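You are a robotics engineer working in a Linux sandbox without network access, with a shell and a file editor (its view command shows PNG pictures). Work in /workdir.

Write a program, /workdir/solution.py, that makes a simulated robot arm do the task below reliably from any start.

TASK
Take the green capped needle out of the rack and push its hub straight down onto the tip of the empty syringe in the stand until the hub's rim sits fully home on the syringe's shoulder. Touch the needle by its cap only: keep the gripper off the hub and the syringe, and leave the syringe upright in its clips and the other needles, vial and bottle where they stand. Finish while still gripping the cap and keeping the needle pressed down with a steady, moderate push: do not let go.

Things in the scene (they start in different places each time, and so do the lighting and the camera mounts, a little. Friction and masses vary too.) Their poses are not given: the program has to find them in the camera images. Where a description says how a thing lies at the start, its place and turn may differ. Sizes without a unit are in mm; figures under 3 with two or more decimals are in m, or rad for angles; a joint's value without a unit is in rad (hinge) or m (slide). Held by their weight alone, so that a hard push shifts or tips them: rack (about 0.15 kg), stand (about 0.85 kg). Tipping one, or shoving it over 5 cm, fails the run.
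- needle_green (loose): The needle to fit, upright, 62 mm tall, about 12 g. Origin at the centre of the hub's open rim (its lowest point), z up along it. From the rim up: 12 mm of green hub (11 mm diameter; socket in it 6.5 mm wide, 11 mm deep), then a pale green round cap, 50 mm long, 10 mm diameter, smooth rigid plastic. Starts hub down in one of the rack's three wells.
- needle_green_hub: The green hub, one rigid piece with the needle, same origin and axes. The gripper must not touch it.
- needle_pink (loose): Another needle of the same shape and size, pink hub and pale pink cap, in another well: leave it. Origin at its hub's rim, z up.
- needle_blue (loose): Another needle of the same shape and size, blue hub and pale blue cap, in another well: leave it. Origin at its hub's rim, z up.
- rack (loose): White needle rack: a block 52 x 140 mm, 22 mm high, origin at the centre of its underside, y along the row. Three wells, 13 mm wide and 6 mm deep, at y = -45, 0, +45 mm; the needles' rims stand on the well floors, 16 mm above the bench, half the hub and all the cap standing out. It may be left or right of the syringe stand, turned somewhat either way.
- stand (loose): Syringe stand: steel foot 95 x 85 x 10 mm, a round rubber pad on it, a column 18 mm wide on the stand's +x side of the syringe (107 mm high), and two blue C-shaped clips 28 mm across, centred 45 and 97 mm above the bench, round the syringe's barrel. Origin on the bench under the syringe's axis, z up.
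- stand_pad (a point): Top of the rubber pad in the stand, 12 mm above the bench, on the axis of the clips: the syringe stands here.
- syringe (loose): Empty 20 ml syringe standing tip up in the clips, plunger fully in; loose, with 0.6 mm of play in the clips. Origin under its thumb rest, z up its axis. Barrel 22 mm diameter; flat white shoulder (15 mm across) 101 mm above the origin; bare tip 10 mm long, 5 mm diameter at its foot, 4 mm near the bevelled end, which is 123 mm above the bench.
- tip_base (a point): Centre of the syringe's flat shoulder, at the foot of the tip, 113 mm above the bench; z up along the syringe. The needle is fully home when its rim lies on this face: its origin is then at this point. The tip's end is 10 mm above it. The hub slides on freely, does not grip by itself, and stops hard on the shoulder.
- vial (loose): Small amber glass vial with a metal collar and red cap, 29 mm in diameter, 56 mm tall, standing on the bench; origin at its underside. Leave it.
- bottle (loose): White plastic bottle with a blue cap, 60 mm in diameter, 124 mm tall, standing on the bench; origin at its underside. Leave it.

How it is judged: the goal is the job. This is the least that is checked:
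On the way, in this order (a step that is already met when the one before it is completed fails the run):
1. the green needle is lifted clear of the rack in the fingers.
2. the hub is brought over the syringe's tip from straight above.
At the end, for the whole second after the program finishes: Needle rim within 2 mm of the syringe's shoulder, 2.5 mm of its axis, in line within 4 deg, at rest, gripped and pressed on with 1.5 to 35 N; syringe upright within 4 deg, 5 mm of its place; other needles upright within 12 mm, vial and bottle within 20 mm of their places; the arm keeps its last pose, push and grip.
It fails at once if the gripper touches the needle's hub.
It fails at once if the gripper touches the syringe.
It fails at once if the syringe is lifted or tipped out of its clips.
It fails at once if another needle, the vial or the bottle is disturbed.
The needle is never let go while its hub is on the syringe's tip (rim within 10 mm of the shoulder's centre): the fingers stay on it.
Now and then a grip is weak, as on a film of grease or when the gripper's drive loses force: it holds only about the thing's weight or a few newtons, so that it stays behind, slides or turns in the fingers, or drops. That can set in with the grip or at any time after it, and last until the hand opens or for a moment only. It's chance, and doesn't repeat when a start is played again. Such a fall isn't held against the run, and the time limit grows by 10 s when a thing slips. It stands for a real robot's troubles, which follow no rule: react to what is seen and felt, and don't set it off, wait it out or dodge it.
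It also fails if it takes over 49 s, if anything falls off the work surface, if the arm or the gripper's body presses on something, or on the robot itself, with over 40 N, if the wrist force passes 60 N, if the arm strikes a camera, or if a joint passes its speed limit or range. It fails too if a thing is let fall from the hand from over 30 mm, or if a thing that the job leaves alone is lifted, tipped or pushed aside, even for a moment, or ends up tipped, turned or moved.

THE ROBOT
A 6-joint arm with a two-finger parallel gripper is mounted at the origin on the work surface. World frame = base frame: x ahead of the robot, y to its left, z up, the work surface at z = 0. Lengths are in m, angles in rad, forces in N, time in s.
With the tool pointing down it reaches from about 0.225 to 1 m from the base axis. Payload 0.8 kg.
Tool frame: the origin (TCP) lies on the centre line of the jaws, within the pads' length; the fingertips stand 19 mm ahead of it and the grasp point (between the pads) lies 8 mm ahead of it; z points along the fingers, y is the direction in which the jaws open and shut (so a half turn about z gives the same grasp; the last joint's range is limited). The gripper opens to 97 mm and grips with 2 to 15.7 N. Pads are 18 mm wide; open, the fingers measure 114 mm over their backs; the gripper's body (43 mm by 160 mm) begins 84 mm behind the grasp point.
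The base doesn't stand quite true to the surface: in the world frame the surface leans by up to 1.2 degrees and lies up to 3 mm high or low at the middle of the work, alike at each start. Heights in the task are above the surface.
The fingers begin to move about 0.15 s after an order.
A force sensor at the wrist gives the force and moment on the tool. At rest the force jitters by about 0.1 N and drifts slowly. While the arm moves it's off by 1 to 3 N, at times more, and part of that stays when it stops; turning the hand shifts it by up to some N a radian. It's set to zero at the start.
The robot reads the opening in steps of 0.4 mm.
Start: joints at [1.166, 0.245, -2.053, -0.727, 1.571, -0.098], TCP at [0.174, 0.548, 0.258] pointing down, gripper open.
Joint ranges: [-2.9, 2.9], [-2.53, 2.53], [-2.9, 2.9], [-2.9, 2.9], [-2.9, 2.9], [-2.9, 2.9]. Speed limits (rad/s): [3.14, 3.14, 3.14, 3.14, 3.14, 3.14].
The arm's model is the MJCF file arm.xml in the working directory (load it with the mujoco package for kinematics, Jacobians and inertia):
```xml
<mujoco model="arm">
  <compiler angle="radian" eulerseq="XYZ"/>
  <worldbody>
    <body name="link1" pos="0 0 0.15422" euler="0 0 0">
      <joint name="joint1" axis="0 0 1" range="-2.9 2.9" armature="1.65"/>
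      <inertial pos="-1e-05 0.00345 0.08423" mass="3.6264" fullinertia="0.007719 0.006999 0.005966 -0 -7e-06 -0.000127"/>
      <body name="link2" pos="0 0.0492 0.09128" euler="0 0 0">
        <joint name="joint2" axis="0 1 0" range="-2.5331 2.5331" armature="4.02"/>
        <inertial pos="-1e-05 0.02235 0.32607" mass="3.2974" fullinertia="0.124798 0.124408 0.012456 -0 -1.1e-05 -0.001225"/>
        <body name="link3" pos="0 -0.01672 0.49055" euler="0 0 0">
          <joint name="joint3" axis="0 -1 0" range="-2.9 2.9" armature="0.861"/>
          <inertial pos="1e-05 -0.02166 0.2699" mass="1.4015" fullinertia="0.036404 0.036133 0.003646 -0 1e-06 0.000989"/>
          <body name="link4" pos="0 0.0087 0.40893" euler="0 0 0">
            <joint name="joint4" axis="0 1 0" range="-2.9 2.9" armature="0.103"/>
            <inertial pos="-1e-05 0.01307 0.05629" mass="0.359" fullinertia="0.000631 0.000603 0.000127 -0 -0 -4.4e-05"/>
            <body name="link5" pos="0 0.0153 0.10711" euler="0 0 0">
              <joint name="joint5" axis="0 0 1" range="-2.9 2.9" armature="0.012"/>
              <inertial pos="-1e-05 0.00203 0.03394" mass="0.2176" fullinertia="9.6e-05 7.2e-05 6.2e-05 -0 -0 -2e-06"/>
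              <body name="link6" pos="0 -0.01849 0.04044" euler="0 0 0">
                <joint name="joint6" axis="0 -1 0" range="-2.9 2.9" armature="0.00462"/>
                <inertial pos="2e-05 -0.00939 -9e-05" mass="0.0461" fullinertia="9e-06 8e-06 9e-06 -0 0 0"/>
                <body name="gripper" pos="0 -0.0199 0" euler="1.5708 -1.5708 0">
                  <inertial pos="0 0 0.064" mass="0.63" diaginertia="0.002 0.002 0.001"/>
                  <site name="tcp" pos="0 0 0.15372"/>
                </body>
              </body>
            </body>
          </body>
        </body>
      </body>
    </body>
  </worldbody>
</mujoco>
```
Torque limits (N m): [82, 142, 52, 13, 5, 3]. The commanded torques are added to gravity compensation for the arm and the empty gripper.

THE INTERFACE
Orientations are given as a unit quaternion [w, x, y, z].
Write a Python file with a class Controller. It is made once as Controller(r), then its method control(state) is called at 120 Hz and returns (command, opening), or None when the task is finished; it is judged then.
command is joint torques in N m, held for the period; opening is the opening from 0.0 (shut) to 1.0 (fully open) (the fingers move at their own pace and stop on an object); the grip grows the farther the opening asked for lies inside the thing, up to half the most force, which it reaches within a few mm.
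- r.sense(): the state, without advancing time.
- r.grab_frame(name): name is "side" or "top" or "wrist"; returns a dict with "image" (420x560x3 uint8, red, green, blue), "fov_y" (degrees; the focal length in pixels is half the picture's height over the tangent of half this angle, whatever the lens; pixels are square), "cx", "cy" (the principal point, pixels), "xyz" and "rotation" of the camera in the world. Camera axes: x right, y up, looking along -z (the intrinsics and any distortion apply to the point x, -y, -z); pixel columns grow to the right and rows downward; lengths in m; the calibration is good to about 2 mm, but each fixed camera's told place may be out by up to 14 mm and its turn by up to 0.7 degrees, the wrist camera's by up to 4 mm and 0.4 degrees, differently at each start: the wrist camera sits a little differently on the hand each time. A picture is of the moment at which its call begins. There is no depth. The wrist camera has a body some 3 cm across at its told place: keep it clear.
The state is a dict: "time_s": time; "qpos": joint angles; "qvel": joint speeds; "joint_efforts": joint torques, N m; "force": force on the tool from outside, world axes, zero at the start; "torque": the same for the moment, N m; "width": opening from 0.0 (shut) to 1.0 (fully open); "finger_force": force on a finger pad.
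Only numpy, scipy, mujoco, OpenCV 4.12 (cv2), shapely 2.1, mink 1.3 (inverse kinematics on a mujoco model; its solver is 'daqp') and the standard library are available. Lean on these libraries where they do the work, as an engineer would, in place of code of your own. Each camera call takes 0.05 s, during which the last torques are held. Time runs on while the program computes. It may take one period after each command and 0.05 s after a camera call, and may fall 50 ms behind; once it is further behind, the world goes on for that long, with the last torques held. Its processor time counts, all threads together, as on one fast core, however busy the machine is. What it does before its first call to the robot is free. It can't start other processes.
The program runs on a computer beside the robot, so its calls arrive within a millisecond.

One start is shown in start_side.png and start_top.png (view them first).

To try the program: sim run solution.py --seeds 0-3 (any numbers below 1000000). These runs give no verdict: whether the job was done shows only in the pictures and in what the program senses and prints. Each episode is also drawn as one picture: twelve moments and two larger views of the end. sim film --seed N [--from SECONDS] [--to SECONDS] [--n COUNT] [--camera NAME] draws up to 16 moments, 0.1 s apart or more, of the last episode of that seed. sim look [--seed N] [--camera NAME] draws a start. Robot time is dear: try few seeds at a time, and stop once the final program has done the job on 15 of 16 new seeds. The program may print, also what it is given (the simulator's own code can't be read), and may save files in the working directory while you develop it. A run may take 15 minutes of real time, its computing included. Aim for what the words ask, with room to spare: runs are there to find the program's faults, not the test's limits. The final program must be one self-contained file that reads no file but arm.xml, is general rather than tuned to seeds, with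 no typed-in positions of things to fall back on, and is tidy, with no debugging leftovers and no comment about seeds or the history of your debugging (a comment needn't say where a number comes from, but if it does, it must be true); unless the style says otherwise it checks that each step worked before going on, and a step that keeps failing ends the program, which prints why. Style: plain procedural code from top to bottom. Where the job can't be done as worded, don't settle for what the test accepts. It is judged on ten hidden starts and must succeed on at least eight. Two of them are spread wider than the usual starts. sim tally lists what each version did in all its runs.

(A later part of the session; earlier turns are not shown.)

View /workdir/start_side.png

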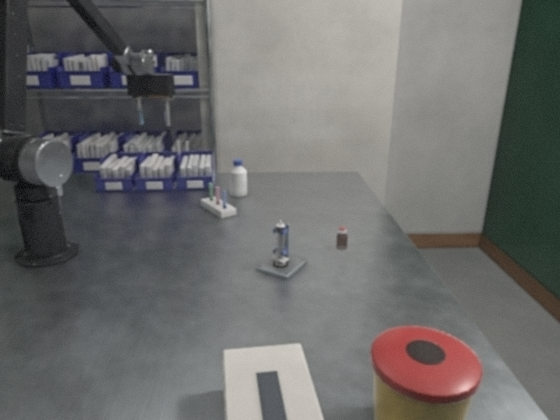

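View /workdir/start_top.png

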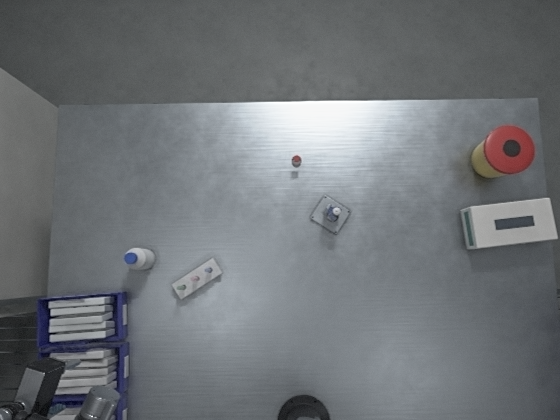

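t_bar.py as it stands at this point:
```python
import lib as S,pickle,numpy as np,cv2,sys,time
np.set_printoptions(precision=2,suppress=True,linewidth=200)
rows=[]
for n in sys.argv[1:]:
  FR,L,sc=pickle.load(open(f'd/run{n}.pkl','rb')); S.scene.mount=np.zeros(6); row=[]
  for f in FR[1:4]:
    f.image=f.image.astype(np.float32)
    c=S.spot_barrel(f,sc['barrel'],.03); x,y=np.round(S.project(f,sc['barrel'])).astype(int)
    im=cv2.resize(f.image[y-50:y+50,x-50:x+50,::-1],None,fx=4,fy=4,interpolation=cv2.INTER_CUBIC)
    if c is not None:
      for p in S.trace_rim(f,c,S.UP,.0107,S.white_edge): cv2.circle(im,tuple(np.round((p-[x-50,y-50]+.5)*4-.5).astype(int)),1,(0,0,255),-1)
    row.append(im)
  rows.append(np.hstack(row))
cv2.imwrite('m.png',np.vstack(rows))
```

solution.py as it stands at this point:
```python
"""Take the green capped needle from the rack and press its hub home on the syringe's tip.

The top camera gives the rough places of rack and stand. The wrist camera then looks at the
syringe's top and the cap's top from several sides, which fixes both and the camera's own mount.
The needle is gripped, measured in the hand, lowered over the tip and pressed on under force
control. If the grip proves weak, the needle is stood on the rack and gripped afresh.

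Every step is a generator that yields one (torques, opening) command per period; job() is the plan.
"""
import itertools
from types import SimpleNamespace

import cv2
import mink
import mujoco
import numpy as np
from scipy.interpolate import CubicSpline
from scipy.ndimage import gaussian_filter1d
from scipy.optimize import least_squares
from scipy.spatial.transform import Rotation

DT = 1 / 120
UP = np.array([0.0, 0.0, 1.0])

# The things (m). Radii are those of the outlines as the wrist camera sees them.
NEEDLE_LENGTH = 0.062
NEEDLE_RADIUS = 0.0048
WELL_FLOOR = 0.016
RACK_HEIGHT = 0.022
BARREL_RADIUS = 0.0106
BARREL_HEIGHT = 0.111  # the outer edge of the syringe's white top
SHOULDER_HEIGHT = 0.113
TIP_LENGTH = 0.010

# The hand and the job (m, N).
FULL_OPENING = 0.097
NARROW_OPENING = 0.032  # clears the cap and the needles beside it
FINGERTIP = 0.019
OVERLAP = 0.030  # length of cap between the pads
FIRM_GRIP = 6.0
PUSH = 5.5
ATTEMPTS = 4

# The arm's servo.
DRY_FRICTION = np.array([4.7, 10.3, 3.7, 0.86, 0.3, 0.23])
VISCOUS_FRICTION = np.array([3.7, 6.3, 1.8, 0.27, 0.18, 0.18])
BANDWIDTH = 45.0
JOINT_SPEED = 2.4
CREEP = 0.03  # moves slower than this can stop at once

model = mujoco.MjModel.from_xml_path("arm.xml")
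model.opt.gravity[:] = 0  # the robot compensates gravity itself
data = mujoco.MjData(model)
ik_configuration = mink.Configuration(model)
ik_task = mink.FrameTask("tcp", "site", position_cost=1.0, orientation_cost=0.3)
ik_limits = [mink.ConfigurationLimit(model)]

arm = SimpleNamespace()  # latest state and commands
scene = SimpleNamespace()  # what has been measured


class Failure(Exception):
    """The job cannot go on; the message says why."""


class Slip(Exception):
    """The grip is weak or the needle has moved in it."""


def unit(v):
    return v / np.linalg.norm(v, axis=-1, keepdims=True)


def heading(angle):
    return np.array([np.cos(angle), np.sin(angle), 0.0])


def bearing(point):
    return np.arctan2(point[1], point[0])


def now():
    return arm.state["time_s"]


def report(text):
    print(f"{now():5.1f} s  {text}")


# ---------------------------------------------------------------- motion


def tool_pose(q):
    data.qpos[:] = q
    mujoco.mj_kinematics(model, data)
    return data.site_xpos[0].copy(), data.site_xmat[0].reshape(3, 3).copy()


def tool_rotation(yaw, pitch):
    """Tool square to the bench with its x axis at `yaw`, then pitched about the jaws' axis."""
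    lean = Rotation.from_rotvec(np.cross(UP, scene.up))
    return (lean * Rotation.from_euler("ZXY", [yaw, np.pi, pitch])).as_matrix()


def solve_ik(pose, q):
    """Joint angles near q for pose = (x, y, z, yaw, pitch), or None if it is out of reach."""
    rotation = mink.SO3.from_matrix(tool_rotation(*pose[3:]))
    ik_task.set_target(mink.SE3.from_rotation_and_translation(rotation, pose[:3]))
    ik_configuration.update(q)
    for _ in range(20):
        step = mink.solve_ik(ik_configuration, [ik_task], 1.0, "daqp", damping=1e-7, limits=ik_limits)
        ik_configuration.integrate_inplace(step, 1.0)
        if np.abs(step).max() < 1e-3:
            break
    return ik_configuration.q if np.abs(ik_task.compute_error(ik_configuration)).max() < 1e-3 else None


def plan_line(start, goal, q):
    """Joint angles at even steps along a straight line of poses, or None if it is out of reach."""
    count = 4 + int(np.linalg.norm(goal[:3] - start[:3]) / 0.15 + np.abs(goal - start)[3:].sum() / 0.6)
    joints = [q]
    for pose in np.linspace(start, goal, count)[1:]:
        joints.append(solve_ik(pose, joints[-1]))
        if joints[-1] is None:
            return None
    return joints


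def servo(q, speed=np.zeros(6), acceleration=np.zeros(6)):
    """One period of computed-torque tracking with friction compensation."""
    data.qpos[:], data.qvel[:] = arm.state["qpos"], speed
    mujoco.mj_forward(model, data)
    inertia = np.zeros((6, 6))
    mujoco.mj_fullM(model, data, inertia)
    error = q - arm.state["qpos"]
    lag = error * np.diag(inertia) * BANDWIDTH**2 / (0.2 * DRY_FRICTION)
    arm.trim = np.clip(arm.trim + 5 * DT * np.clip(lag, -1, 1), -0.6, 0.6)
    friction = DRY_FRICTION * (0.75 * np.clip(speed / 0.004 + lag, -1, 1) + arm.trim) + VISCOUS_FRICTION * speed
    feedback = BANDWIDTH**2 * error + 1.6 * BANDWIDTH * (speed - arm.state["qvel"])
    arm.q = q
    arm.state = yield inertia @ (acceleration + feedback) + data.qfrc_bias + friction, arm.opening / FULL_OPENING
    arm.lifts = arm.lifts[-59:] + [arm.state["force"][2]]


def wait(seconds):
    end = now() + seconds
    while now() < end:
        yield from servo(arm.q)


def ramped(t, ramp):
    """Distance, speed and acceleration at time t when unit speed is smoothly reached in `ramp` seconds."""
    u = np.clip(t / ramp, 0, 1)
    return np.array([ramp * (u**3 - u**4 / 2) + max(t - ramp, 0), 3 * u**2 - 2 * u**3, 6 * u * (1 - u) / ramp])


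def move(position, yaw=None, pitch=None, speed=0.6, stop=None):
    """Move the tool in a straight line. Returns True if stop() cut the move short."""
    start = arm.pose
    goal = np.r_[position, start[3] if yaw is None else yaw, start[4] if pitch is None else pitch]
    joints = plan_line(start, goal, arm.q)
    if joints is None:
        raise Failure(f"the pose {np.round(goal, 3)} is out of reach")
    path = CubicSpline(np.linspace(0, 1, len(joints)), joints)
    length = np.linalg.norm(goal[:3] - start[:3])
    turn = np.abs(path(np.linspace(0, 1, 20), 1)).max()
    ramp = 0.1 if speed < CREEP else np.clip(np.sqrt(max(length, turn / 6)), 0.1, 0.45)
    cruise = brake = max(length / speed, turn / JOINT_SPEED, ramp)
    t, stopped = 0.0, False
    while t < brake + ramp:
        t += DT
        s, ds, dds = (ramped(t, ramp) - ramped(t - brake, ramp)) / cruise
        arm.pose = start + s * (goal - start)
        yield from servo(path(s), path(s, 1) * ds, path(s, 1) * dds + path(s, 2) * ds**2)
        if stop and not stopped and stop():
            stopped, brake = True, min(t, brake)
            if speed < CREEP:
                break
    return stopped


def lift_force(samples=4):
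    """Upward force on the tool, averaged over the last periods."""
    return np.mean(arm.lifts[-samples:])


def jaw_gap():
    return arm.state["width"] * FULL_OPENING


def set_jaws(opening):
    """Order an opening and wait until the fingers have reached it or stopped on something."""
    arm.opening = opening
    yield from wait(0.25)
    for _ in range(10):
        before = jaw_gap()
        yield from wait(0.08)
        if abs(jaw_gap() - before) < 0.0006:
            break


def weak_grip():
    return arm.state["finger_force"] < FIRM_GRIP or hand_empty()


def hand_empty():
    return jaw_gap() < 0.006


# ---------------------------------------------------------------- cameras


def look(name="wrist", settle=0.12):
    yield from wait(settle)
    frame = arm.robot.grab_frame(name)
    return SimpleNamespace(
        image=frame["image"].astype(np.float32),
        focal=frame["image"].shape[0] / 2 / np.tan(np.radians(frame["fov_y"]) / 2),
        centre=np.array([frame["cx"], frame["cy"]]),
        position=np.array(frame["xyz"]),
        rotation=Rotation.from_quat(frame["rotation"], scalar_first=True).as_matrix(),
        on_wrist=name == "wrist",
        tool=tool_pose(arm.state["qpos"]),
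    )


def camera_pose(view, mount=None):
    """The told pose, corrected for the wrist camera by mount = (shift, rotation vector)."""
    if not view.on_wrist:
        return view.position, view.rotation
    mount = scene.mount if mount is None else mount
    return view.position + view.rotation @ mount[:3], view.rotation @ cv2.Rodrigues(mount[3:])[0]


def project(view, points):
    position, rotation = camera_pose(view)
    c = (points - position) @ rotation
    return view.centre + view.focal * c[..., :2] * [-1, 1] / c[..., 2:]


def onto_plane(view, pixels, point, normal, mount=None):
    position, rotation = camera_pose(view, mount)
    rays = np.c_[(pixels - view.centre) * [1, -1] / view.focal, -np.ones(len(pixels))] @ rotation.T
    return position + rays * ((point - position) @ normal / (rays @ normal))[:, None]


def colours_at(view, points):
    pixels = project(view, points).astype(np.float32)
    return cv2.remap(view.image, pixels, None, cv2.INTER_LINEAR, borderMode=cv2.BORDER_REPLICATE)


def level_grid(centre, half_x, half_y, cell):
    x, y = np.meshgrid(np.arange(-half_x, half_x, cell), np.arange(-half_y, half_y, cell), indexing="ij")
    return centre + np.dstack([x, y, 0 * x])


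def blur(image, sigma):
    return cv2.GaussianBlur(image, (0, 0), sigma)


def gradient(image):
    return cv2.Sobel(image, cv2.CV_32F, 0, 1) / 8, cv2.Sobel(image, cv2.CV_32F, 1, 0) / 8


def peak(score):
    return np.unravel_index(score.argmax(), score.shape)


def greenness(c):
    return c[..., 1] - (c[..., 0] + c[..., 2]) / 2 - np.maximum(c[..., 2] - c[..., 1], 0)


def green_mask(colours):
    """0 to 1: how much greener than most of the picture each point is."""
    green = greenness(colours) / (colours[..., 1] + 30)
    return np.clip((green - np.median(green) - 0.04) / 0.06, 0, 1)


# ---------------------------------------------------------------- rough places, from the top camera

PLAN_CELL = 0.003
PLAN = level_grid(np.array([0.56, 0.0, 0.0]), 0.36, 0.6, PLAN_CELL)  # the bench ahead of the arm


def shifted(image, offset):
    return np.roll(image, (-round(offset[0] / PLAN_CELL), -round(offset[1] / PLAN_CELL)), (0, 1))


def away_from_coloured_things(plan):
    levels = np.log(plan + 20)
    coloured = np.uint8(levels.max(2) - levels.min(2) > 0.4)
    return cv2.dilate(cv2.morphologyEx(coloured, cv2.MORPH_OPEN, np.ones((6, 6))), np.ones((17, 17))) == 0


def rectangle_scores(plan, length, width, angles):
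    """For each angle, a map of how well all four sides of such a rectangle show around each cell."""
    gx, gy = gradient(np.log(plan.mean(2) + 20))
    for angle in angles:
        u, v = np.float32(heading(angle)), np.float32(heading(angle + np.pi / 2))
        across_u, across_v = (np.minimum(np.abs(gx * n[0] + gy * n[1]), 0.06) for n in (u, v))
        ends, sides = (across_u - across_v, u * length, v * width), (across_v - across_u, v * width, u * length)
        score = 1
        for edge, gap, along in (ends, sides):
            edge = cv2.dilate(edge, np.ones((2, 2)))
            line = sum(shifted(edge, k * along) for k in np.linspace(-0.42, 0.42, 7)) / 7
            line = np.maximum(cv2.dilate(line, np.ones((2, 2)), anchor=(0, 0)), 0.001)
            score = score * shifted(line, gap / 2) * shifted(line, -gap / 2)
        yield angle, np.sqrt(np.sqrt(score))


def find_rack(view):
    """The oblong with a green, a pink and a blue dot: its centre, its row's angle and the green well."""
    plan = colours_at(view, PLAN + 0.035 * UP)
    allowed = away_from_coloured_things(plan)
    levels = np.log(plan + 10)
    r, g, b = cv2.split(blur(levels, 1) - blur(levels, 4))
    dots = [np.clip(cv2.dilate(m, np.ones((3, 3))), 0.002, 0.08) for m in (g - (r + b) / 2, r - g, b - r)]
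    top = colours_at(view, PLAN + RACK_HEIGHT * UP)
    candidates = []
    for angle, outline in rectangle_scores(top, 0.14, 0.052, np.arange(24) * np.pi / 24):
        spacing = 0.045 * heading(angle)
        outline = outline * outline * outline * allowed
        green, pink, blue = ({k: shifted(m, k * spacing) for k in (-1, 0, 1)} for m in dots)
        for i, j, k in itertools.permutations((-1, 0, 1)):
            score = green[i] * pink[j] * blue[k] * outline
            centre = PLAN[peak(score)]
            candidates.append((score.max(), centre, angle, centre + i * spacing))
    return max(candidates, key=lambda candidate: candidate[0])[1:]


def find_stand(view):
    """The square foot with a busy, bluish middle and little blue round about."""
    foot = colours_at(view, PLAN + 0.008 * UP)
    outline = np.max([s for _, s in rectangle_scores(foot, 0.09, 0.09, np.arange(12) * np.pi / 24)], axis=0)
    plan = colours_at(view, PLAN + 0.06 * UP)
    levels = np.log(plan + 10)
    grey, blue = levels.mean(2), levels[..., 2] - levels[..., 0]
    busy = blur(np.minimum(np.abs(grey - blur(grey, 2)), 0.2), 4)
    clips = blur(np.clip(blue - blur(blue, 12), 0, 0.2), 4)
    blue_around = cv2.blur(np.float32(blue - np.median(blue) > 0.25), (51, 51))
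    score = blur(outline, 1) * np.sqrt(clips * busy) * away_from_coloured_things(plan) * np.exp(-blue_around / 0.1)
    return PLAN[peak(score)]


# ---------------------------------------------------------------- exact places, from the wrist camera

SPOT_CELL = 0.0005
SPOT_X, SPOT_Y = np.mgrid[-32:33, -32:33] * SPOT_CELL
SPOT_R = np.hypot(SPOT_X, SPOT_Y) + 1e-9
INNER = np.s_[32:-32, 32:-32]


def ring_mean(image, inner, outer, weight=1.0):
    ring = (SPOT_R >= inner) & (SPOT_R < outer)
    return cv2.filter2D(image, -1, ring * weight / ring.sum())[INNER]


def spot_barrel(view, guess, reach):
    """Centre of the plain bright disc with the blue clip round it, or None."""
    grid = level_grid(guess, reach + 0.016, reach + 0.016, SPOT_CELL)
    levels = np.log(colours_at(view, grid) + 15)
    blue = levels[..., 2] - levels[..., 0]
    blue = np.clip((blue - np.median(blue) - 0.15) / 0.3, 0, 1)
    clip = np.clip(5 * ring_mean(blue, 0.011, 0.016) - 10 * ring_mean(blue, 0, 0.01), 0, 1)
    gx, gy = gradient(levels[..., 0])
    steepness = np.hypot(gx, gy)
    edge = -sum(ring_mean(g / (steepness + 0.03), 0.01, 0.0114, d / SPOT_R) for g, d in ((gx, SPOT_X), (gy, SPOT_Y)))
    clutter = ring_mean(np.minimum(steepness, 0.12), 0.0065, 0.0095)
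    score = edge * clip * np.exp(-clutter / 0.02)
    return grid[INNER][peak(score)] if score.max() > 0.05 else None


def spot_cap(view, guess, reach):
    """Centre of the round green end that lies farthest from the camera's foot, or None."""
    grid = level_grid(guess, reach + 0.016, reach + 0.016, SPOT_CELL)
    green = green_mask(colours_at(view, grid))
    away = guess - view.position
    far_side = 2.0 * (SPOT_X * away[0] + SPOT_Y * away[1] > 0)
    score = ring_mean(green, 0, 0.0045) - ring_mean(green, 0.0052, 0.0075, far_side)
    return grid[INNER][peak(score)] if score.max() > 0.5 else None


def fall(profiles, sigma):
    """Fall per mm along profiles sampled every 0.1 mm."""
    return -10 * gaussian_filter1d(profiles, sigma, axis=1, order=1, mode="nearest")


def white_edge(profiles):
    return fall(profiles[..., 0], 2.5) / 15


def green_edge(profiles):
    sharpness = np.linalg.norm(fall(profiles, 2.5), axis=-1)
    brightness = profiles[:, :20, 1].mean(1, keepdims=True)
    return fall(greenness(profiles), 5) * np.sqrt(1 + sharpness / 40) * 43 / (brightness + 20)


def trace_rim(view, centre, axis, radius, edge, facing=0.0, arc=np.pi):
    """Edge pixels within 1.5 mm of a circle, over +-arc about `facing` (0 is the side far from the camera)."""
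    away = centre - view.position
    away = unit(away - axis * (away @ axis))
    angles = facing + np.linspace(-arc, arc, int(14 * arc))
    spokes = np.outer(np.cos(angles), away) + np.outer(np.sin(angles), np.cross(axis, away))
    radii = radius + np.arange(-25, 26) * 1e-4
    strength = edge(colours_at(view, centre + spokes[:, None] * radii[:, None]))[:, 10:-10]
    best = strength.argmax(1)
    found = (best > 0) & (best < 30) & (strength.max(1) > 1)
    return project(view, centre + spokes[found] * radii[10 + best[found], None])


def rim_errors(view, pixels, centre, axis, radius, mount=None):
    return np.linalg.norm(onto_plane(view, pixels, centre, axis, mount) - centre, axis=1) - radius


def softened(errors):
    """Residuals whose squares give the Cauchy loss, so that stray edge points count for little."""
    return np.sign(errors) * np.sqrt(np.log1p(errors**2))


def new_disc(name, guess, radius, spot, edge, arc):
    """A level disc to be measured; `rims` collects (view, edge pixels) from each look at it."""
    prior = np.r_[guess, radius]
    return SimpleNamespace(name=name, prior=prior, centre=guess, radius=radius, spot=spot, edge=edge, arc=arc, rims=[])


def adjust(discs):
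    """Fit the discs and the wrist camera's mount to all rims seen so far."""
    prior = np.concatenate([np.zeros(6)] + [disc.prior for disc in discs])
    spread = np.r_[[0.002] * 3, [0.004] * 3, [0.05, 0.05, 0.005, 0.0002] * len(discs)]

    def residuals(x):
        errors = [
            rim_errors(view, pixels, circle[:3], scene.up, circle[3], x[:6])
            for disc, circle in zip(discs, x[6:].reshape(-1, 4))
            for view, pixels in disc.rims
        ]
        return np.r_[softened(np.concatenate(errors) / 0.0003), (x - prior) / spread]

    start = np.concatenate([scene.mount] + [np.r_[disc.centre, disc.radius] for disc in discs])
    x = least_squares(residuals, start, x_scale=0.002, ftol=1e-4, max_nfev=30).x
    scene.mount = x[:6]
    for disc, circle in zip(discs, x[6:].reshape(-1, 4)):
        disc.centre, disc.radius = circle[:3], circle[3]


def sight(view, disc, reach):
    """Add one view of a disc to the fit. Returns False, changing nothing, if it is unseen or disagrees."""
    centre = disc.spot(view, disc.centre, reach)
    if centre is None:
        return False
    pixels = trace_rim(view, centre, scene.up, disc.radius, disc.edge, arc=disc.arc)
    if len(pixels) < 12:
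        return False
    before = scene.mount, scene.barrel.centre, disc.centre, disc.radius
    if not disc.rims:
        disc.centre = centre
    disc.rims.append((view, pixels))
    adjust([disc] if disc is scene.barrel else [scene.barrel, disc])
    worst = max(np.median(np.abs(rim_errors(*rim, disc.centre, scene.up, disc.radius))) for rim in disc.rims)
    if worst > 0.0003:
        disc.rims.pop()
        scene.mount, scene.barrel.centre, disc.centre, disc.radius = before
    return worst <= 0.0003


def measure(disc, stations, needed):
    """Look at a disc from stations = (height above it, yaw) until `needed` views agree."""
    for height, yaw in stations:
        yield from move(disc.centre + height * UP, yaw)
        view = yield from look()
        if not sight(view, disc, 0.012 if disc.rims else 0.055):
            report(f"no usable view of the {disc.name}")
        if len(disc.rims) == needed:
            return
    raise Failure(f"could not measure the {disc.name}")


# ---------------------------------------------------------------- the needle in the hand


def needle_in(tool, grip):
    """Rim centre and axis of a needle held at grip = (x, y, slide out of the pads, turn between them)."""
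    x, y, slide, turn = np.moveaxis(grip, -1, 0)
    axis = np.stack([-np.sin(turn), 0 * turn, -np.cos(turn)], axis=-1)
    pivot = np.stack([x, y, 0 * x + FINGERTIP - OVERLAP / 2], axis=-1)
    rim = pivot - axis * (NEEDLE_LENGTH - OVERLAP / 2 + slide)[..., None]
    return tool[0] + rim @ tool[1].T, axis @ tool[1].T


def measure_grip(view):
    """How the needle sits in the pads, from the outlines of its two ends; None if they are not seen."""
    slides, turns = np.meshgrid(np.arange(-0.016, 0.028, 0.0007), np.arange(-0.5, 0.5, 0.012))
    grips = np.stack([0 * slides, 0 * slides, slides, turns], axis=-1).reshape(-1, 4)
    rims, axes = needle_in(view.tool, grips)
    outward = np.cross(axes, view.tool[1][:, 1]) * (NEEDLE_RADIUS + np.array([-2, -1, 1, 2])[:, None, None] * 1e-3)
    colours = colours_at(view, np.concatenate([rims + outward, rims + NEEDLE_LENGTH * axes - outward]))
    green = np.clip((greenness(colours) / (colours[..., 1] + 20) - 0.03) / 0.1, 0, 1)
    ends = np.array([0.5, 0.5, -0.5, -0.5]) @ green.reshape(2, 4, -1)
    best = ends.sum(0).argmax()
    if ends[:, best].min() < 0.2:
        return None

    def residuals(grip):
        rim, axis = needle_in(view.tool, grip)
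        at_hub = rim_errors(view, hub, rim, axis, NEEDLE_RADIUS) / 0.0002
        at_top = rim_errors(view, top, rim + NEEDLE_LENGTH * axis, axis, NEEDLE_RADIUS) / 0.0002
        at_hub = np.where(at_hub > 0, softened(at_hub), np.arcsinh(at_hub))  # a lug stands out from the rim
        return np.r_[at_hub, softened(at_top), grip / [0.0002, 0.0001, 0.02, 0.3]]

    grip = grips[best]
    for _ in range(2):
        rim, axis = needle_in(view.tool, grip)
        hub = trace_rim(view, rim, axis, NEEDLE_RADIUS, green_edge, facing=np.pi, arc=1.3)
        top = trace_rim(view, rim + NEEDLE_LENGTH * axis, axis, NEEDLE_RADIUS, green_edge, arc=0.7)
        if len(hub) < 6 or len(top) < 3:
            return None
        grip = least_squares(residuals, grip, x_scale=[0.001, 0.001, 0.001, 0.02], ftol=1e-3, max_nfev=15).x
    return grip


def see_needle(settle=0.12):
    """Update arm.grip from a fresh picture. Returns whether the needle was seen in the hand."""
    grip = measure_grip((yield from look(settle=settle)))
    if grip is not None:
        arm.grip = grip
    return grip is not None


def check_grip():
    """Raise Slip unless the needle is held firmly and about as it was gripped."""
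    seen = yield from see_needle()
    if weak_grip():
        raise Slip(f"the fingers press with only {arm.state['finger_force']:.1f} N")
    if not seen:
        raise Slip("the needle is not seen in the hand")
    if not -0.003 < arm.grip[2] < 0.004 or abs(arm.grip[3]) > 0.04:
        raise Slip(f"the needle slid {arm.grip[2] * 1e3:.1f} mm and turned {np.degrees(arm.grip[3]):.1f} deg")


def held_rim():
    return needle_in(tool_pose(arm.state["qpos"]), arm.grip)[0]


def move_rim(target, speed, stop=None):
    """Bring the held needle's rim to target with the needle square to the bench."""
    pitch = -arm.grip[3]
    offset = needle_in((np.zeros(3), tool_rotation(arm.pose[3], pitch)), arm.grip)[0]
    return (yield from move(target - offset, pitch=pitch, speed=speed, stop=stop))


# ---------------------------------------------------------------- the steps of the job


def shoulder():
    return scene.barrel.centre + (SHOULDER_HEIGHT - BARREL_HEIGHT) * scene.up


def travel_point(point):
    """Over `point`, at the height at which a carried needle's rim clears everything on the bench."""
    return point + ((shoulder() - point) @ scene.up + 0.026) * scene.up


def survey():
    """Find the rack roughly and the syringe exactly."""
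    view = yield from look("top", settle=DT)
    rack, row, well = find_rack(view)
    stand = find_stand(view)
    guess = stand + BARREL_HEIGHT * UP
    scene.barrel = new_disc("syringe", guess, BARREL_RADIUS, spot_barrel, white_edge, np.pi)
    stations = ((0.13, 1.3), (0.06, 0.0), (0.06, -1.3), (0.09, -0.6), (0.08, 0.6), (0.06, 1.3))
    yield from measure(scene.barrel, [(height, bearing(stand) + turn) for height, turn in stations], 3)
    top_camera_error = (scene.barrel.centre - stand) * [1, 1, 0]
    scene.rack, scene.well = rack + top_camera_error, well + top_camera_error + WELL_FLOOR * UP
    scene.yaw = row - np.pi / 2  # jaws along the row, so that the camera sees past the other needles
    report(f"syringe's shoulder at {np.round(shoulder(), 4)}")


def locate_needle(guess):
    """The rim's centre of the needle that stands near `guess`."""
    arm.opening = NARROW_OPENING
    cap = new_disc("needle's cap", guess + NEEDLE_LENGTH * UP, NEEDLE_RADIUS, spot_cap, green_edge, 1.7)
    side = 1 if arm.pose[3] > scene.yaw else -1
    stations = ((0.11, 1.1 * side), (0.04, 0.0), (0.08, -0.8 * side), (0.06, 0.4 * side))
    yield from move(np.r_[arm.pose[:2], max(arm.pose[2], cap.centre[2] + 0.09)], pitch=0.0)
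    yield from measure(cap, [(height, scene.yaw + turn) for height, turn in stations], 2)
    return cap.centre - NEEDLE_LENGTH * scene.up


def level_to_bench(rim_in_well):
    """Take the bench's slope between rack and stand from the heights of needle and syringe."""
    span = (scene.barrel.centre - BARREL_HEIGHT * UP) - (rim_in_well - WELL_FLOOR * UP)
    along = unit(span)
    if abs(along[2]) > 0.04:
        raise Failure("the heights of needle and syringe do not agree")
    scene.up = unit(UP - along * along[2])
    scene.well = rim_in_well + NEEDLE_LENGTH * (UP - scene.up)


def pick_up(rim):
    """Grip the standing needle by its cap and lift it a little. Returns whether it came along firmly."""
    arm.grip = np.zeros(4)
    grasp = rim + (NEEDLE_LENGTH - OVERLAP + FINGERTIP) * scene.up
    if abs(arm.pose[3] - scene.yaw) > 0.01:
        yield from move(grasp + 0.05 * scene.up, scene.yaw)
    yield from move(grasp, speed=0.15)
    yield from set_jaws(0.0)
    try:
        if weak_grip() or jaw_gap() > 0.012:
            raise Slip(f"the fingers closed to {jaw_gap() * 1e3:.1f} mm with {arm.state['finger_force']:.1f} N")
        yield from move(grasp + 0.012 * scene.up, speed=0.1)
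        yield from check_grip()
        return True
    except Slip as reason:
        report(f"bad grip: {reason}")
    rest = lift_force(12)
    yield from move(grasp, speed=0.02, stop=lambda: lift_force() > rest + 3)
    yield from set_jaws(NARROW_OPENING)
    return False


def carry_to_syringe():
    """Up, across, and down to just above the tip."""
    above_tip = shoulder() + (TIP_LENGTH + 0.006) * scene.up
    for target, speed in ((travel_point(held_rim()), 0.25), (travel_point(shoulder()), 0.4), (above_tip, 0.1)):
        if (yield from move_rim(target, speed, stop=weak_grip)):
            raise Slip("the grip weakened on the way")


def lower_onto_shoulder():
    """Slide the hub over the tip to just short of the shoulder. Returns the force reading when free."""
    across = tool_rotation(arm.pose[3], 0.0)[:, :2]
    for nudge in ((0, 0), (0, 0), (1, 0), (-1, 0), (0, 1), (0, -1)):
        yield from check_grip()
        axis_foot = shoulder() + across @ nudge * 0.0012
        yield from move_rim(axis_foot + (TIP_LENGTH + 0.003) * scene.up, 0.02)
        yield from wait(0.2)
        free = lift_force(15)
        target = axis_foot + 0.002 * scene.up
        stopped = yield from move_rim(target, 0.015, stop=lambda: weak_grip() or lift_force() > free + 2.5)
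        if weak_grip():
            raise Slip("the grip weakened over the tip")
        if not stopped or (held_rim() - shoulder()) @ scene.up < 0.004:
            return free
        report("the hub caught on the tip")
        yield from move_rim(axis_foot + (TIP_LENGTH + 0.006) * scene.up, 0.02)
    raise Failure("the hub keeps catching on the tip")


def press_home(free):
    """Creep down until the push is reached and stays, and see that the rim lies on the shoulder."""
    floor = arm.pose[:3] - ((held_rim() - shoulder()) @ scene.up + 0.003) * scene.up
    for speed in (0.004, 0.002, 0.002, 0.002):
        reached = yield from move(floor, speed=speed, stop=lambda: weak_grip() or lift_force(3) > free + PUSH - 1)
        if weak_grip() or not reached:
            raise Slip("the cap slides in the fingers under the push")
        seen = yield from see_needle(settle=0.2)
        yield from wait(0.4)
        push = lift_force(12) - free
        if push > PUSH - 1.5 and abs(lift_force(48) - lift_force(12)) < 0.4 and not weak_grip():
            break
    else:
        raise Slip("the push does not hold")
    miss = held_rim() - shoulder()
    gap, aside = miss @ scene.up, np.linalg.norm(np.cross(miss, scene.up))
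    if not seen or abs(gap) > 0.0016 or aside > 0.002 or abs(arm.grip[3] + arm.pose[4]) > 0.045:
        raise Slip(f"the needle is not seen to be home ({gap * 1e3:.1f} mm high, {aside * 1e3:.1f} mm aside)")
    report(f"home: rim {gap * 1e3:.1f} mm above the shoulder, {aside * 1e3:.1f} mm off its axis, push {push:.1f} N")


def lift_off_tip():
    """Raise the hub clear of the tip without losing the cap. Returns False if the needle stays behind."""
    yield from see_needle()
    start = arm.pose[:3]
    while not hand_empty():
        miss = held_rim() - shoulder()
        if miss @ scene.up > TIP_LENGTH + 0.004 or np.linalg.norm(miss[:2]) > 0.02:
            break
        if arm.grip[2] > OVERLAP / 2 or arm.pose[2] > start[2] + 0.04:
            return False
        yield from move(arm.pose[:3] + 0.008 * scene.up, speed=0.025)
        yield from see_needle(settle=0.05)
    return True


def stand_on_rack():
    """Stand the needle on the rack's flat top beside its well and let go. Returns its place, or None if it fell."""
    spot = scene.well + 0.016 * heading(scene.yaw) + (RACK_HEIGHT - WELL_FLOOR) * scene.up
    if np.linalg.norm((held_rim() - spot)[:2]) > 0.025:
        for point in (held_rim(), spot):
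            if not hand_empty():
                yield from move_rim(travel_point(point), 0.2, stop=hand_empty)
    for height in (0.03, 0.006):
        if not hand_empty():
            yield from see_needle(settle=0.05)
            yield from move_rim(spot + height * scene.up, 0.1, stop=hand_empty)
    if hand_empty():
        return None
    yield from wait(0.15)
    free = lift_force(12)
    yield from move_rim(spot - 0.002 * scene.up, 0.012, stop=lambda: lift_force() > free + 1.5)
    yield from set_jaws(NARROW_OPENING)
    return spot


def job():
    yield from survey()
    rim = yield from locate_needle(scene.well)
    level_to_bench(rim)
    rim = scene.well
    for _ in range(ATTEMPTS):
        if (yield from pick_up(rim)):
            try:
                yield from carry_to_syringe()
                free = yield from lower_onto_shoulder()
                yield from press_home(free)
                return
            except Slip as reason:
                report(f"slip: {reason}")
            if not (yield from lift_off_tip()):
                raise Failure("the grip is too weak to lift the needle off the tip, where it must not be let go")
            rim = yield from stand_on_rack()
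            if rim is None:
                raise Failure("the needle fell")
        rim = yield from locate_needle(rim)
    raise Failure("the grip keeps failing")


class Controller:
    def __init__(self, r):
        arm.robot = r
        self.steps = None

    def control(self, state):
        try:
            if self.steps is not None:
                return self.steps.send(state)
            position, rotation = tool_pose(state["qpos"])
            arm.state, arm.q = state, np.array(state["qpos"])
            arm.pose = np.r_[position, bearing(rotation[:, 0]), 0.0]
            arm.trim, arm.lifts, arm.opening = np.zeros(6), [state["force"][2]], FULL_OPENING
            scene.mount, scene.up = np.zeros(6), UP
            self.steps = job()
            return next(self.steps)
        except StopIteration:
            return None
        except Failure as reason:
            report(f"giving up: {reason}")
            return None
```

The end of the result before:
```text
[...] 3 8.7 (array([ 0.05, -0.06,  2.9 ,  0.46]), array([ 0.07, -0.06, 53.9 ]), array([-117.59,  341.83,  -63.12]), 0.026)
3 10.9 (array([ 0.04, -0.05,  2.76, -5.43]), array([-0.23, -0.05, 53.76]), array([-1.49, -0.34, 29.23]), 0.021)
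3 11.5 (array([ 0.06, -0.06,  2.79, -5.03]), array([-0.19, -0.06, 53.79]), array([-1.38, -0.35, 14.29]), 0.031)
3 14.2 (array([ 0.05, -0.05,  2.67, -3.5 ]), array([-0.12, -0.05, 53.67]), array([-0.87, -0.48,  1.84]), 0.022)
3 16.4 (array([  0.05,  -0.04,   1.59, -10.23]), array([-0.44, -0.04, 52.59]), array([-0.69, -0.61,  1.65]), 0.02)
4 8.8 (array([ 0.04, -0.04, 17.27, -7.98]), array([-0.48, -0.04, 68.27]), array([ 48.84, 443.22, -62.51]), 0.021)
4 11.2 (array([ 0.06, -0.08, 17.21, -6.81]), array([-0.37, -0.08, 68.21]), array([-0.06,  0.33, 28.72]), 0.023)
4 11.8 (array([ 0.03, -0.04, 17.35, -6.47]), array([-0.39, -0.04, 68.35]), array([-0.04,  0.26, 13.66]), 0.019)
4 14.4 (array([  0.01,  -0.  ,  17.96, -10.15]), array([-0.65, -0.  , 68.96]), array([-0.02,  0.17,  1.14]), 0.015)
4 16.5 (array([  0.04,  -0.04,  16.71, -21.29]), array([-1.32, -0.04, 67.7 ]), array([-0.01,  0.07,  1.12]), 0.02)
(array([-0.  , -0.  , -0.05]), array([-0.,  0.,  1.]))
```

```bash
cd /workdir; sed -i 's/BARREL_HEIGHT = 0.111 /BARREL_HEIGHT = 0.1113 /; s/^model = mujoco/cv2.setNumThreads(1)\nmodel = mujoco/' solution.py; cat solution.py tail.py > dev.py; sim run dev.py --seeds 5-10
```

```text
seed 5: ran (15.38 s, 0.78 s of it while the program computed)
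  peaks (forces smoothed over 0.04 s; joint_speed as a share of its limit): {'wrist_N': 5.9, 'joint_speed': 0.76}
  printed:
      4.4 s  syringe's shoulder at [0.5  0.28 0.12]
     14.1 s  home: rim 0.4 mm above the shoulder, 0.1 mm off its axis, push 5.2 N
    saved 6
seed 6: ran (15.56 s, 0.81 s of it while the program computed)
  peaks (forces smoothed over 0.04 s; joint_speed as a share of its limit): {'wrist_N': 5.75, 'joint_speed': 0.77}
  printed:
      5.0 s  syringe's shoulder at [ 0.57 -0.11  0.12]
     14.3 s  home: rim -0.1 mm above the shoulder, 0.4 mm off its axis, push 5.9 N
    saved 7
seed 7: ran (14.85 s, 0.55 s of it while the program computed)
  peaks (forces smoothed over 0.04 s; joint_speed as a share of its limit): {'wrist_N': 5.7, 'joint_speed': 0.76}
  printed:
      4.4 s  syringe's shoulder at [0.61 0.24 0.12]
     13.6 s  home: rim 0.5 mm above the shoulder, 0.2 mm off its axis, push 6.0 N
    saved 5
seed 8: ran (15.94 s, 0.76 s of it while the program computed)
  peaks (forces smoothed over 0.04 s; joint_speed as a share of its limit): {'wrist_N': 5.79, 'joint_speed': 0.77}
  printed:
      5.0 s  syringe's shoulder at [ 0.59 -0.07  0.11]
     14.6 s  home: rim 0.2 mm above the shoulder, 0.4 mm off its axis, push 4.9 N
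    saved 8
seed 9: ran (16.74 s, 0.17 s of it while the program computed)
  peaks (forces smoothed over 0.04 s; joint_speed as a share of its limit): {'wrist_N': 5.48, 'joint_speed': 0.77}
  printed:
      2.9 s  no usable view of the syringe
      4.0 s  no usable view of the syringe
      4.9 s  no usable view of the syringe
      6.9 s  syringe's shoulder at [0.53 0.13 0.12]
     15.4 s  home: rim 0.4 mm above the shoulder, 0.8 mm off its axis, push 5.0 N
    saved 10
seed 10: ran (15.19 s, 0.08 s of it while the program computed)
  peaks (forces smoothed over 0.04 s; joint_speed as a share of its limit): {'wrist_N': 5.29, 'joint_speed': 0.77}
  printed:
      4.5 s  syringe's shoulder at [ 0.59 -0.21  0.11]
     13.9 s  home: rim -0.1 mm above the shoulder, 0.3 mm off its axis, push 5.4 N
    saved 9
seed 5 drawn, picture: /workdir/pics/film_14_5.png
seed 6 drawn, picture: /workdir/pics/film_14_6.png
seed 7 drawn, picture: /workdir/pics/film_14_7.png
seed 8 drawn, picture: /workdir/pics/film_14_8.png
seed 9 drawn, picture: /workdir/pics/film_14_9.png
seed 10 drawn, picture: /workdir/pics/film_14_10.png
6 run
```

```bash
cd /workdir; cat > t_bar.py <<'E'
import solution as S,pickle,numpy as np,cv2,sys,time
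np.set_printoptions(precision=2,suppress=True,linewidth=200)
FR,L,sc=pickle.load(open(f'd/run{sys.argv[1]}.pkl','rb')); S.scene.mount=np.zeros(6); S.scene.up=S.UP; row=[]
g=S.find_stand(S.SimpleNamespace(**{**vars(FR[0]),'image':FR[0].image.astype(np.float32)}))+S.BARREL_HEIGHT*S.UP
S.scene.barrel=b=S.new_disc('b',g,S.BARREL_RADIUS,S.spot_barrel,S.white_edge,np.pi)
for f in FR[1:7]:
    f.image=f.image.astype(np.float32)
    c=S.spot_barrel(f,b.centre,.012 if b.rims else .055); x,y=np.round(S.project(f,sc['barrel'])).astype(int)
    im=cv2.resize(f.image[y-50:y+50,x-50:x+50,::-1],None,fx=5,fy=5,interpolation=cv2.INTER_CUBIC).clip(0,255).astype(np.uint8)
    if c is not None:
      for p in S.trace_rim(f,c,S.UP,.0107,S.white_edge): cv2.circle(im,tuple(np.round((p-[x-50,y-50]+.5)*5-.5).astype(int)),2,(0,0,255),-1)
    ok=S.sight(f,b,.012 if b.rims else .055); print(c,ok,b.centre*1e3,b.radius*1e3,S.scene.mount*1e3,[np.median(abs(S.rim_errors(*r,b.centre,S.UP,b.radius)))*1e3 for r in b.rims])
    row.append(im)
cv2.imwrite('m.png',np.vstack([np.hstack(row[:3]),np.hstack(row[3:])]))
E
python t_bar.py 10
```

View /workdir/m.png

View /workdir/pics/film_14_9.png

```text
[0.53 0.13 0.11] True [533.95 127.95 114.13] 10.664124918312536 [ 0.04  0.14 -0.43 -0.13  0.4   0.12] [np.float64(0.1653846768089381)]
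None False [533.95 127.95 114.13] 10.664124918312536 [ 0.04  0.14 -0.43 -0.13  0.4   0.12] [np.float64(0.1653846768089381)]
None False [533.95 127.95 114.13] 10.664124918312536 [ 0.04  0.14 -0.43 -0.13  0.4   0.12] [np.float64(0.1653846768089381)]
None False [533.95 127.95 114.13] 10.664124918312536 [ 0.04  0.14 -0.43 -0.13  0.4   0.12] [np.float64(0.1653846768089381)]
[0.53 0.13 0.11] True [532.17 128.35 115.02] 10.652886047323705 [-1.43  0.43 -0.5  -0.81  2.13  0.28] [np.float64(0.15960819428005762), np.float64(0.12625008464353313)]
[0.53 0.13 0.12] True [532.31 128.48 115.21] 10.599589087730806 [-1.74  0.67 -0.47 -1.51  0.66  0.38] [np.float64(0.18295815448042888), np.float64(0.16302946519562972), np.float64(0.11897698059000222)]
```

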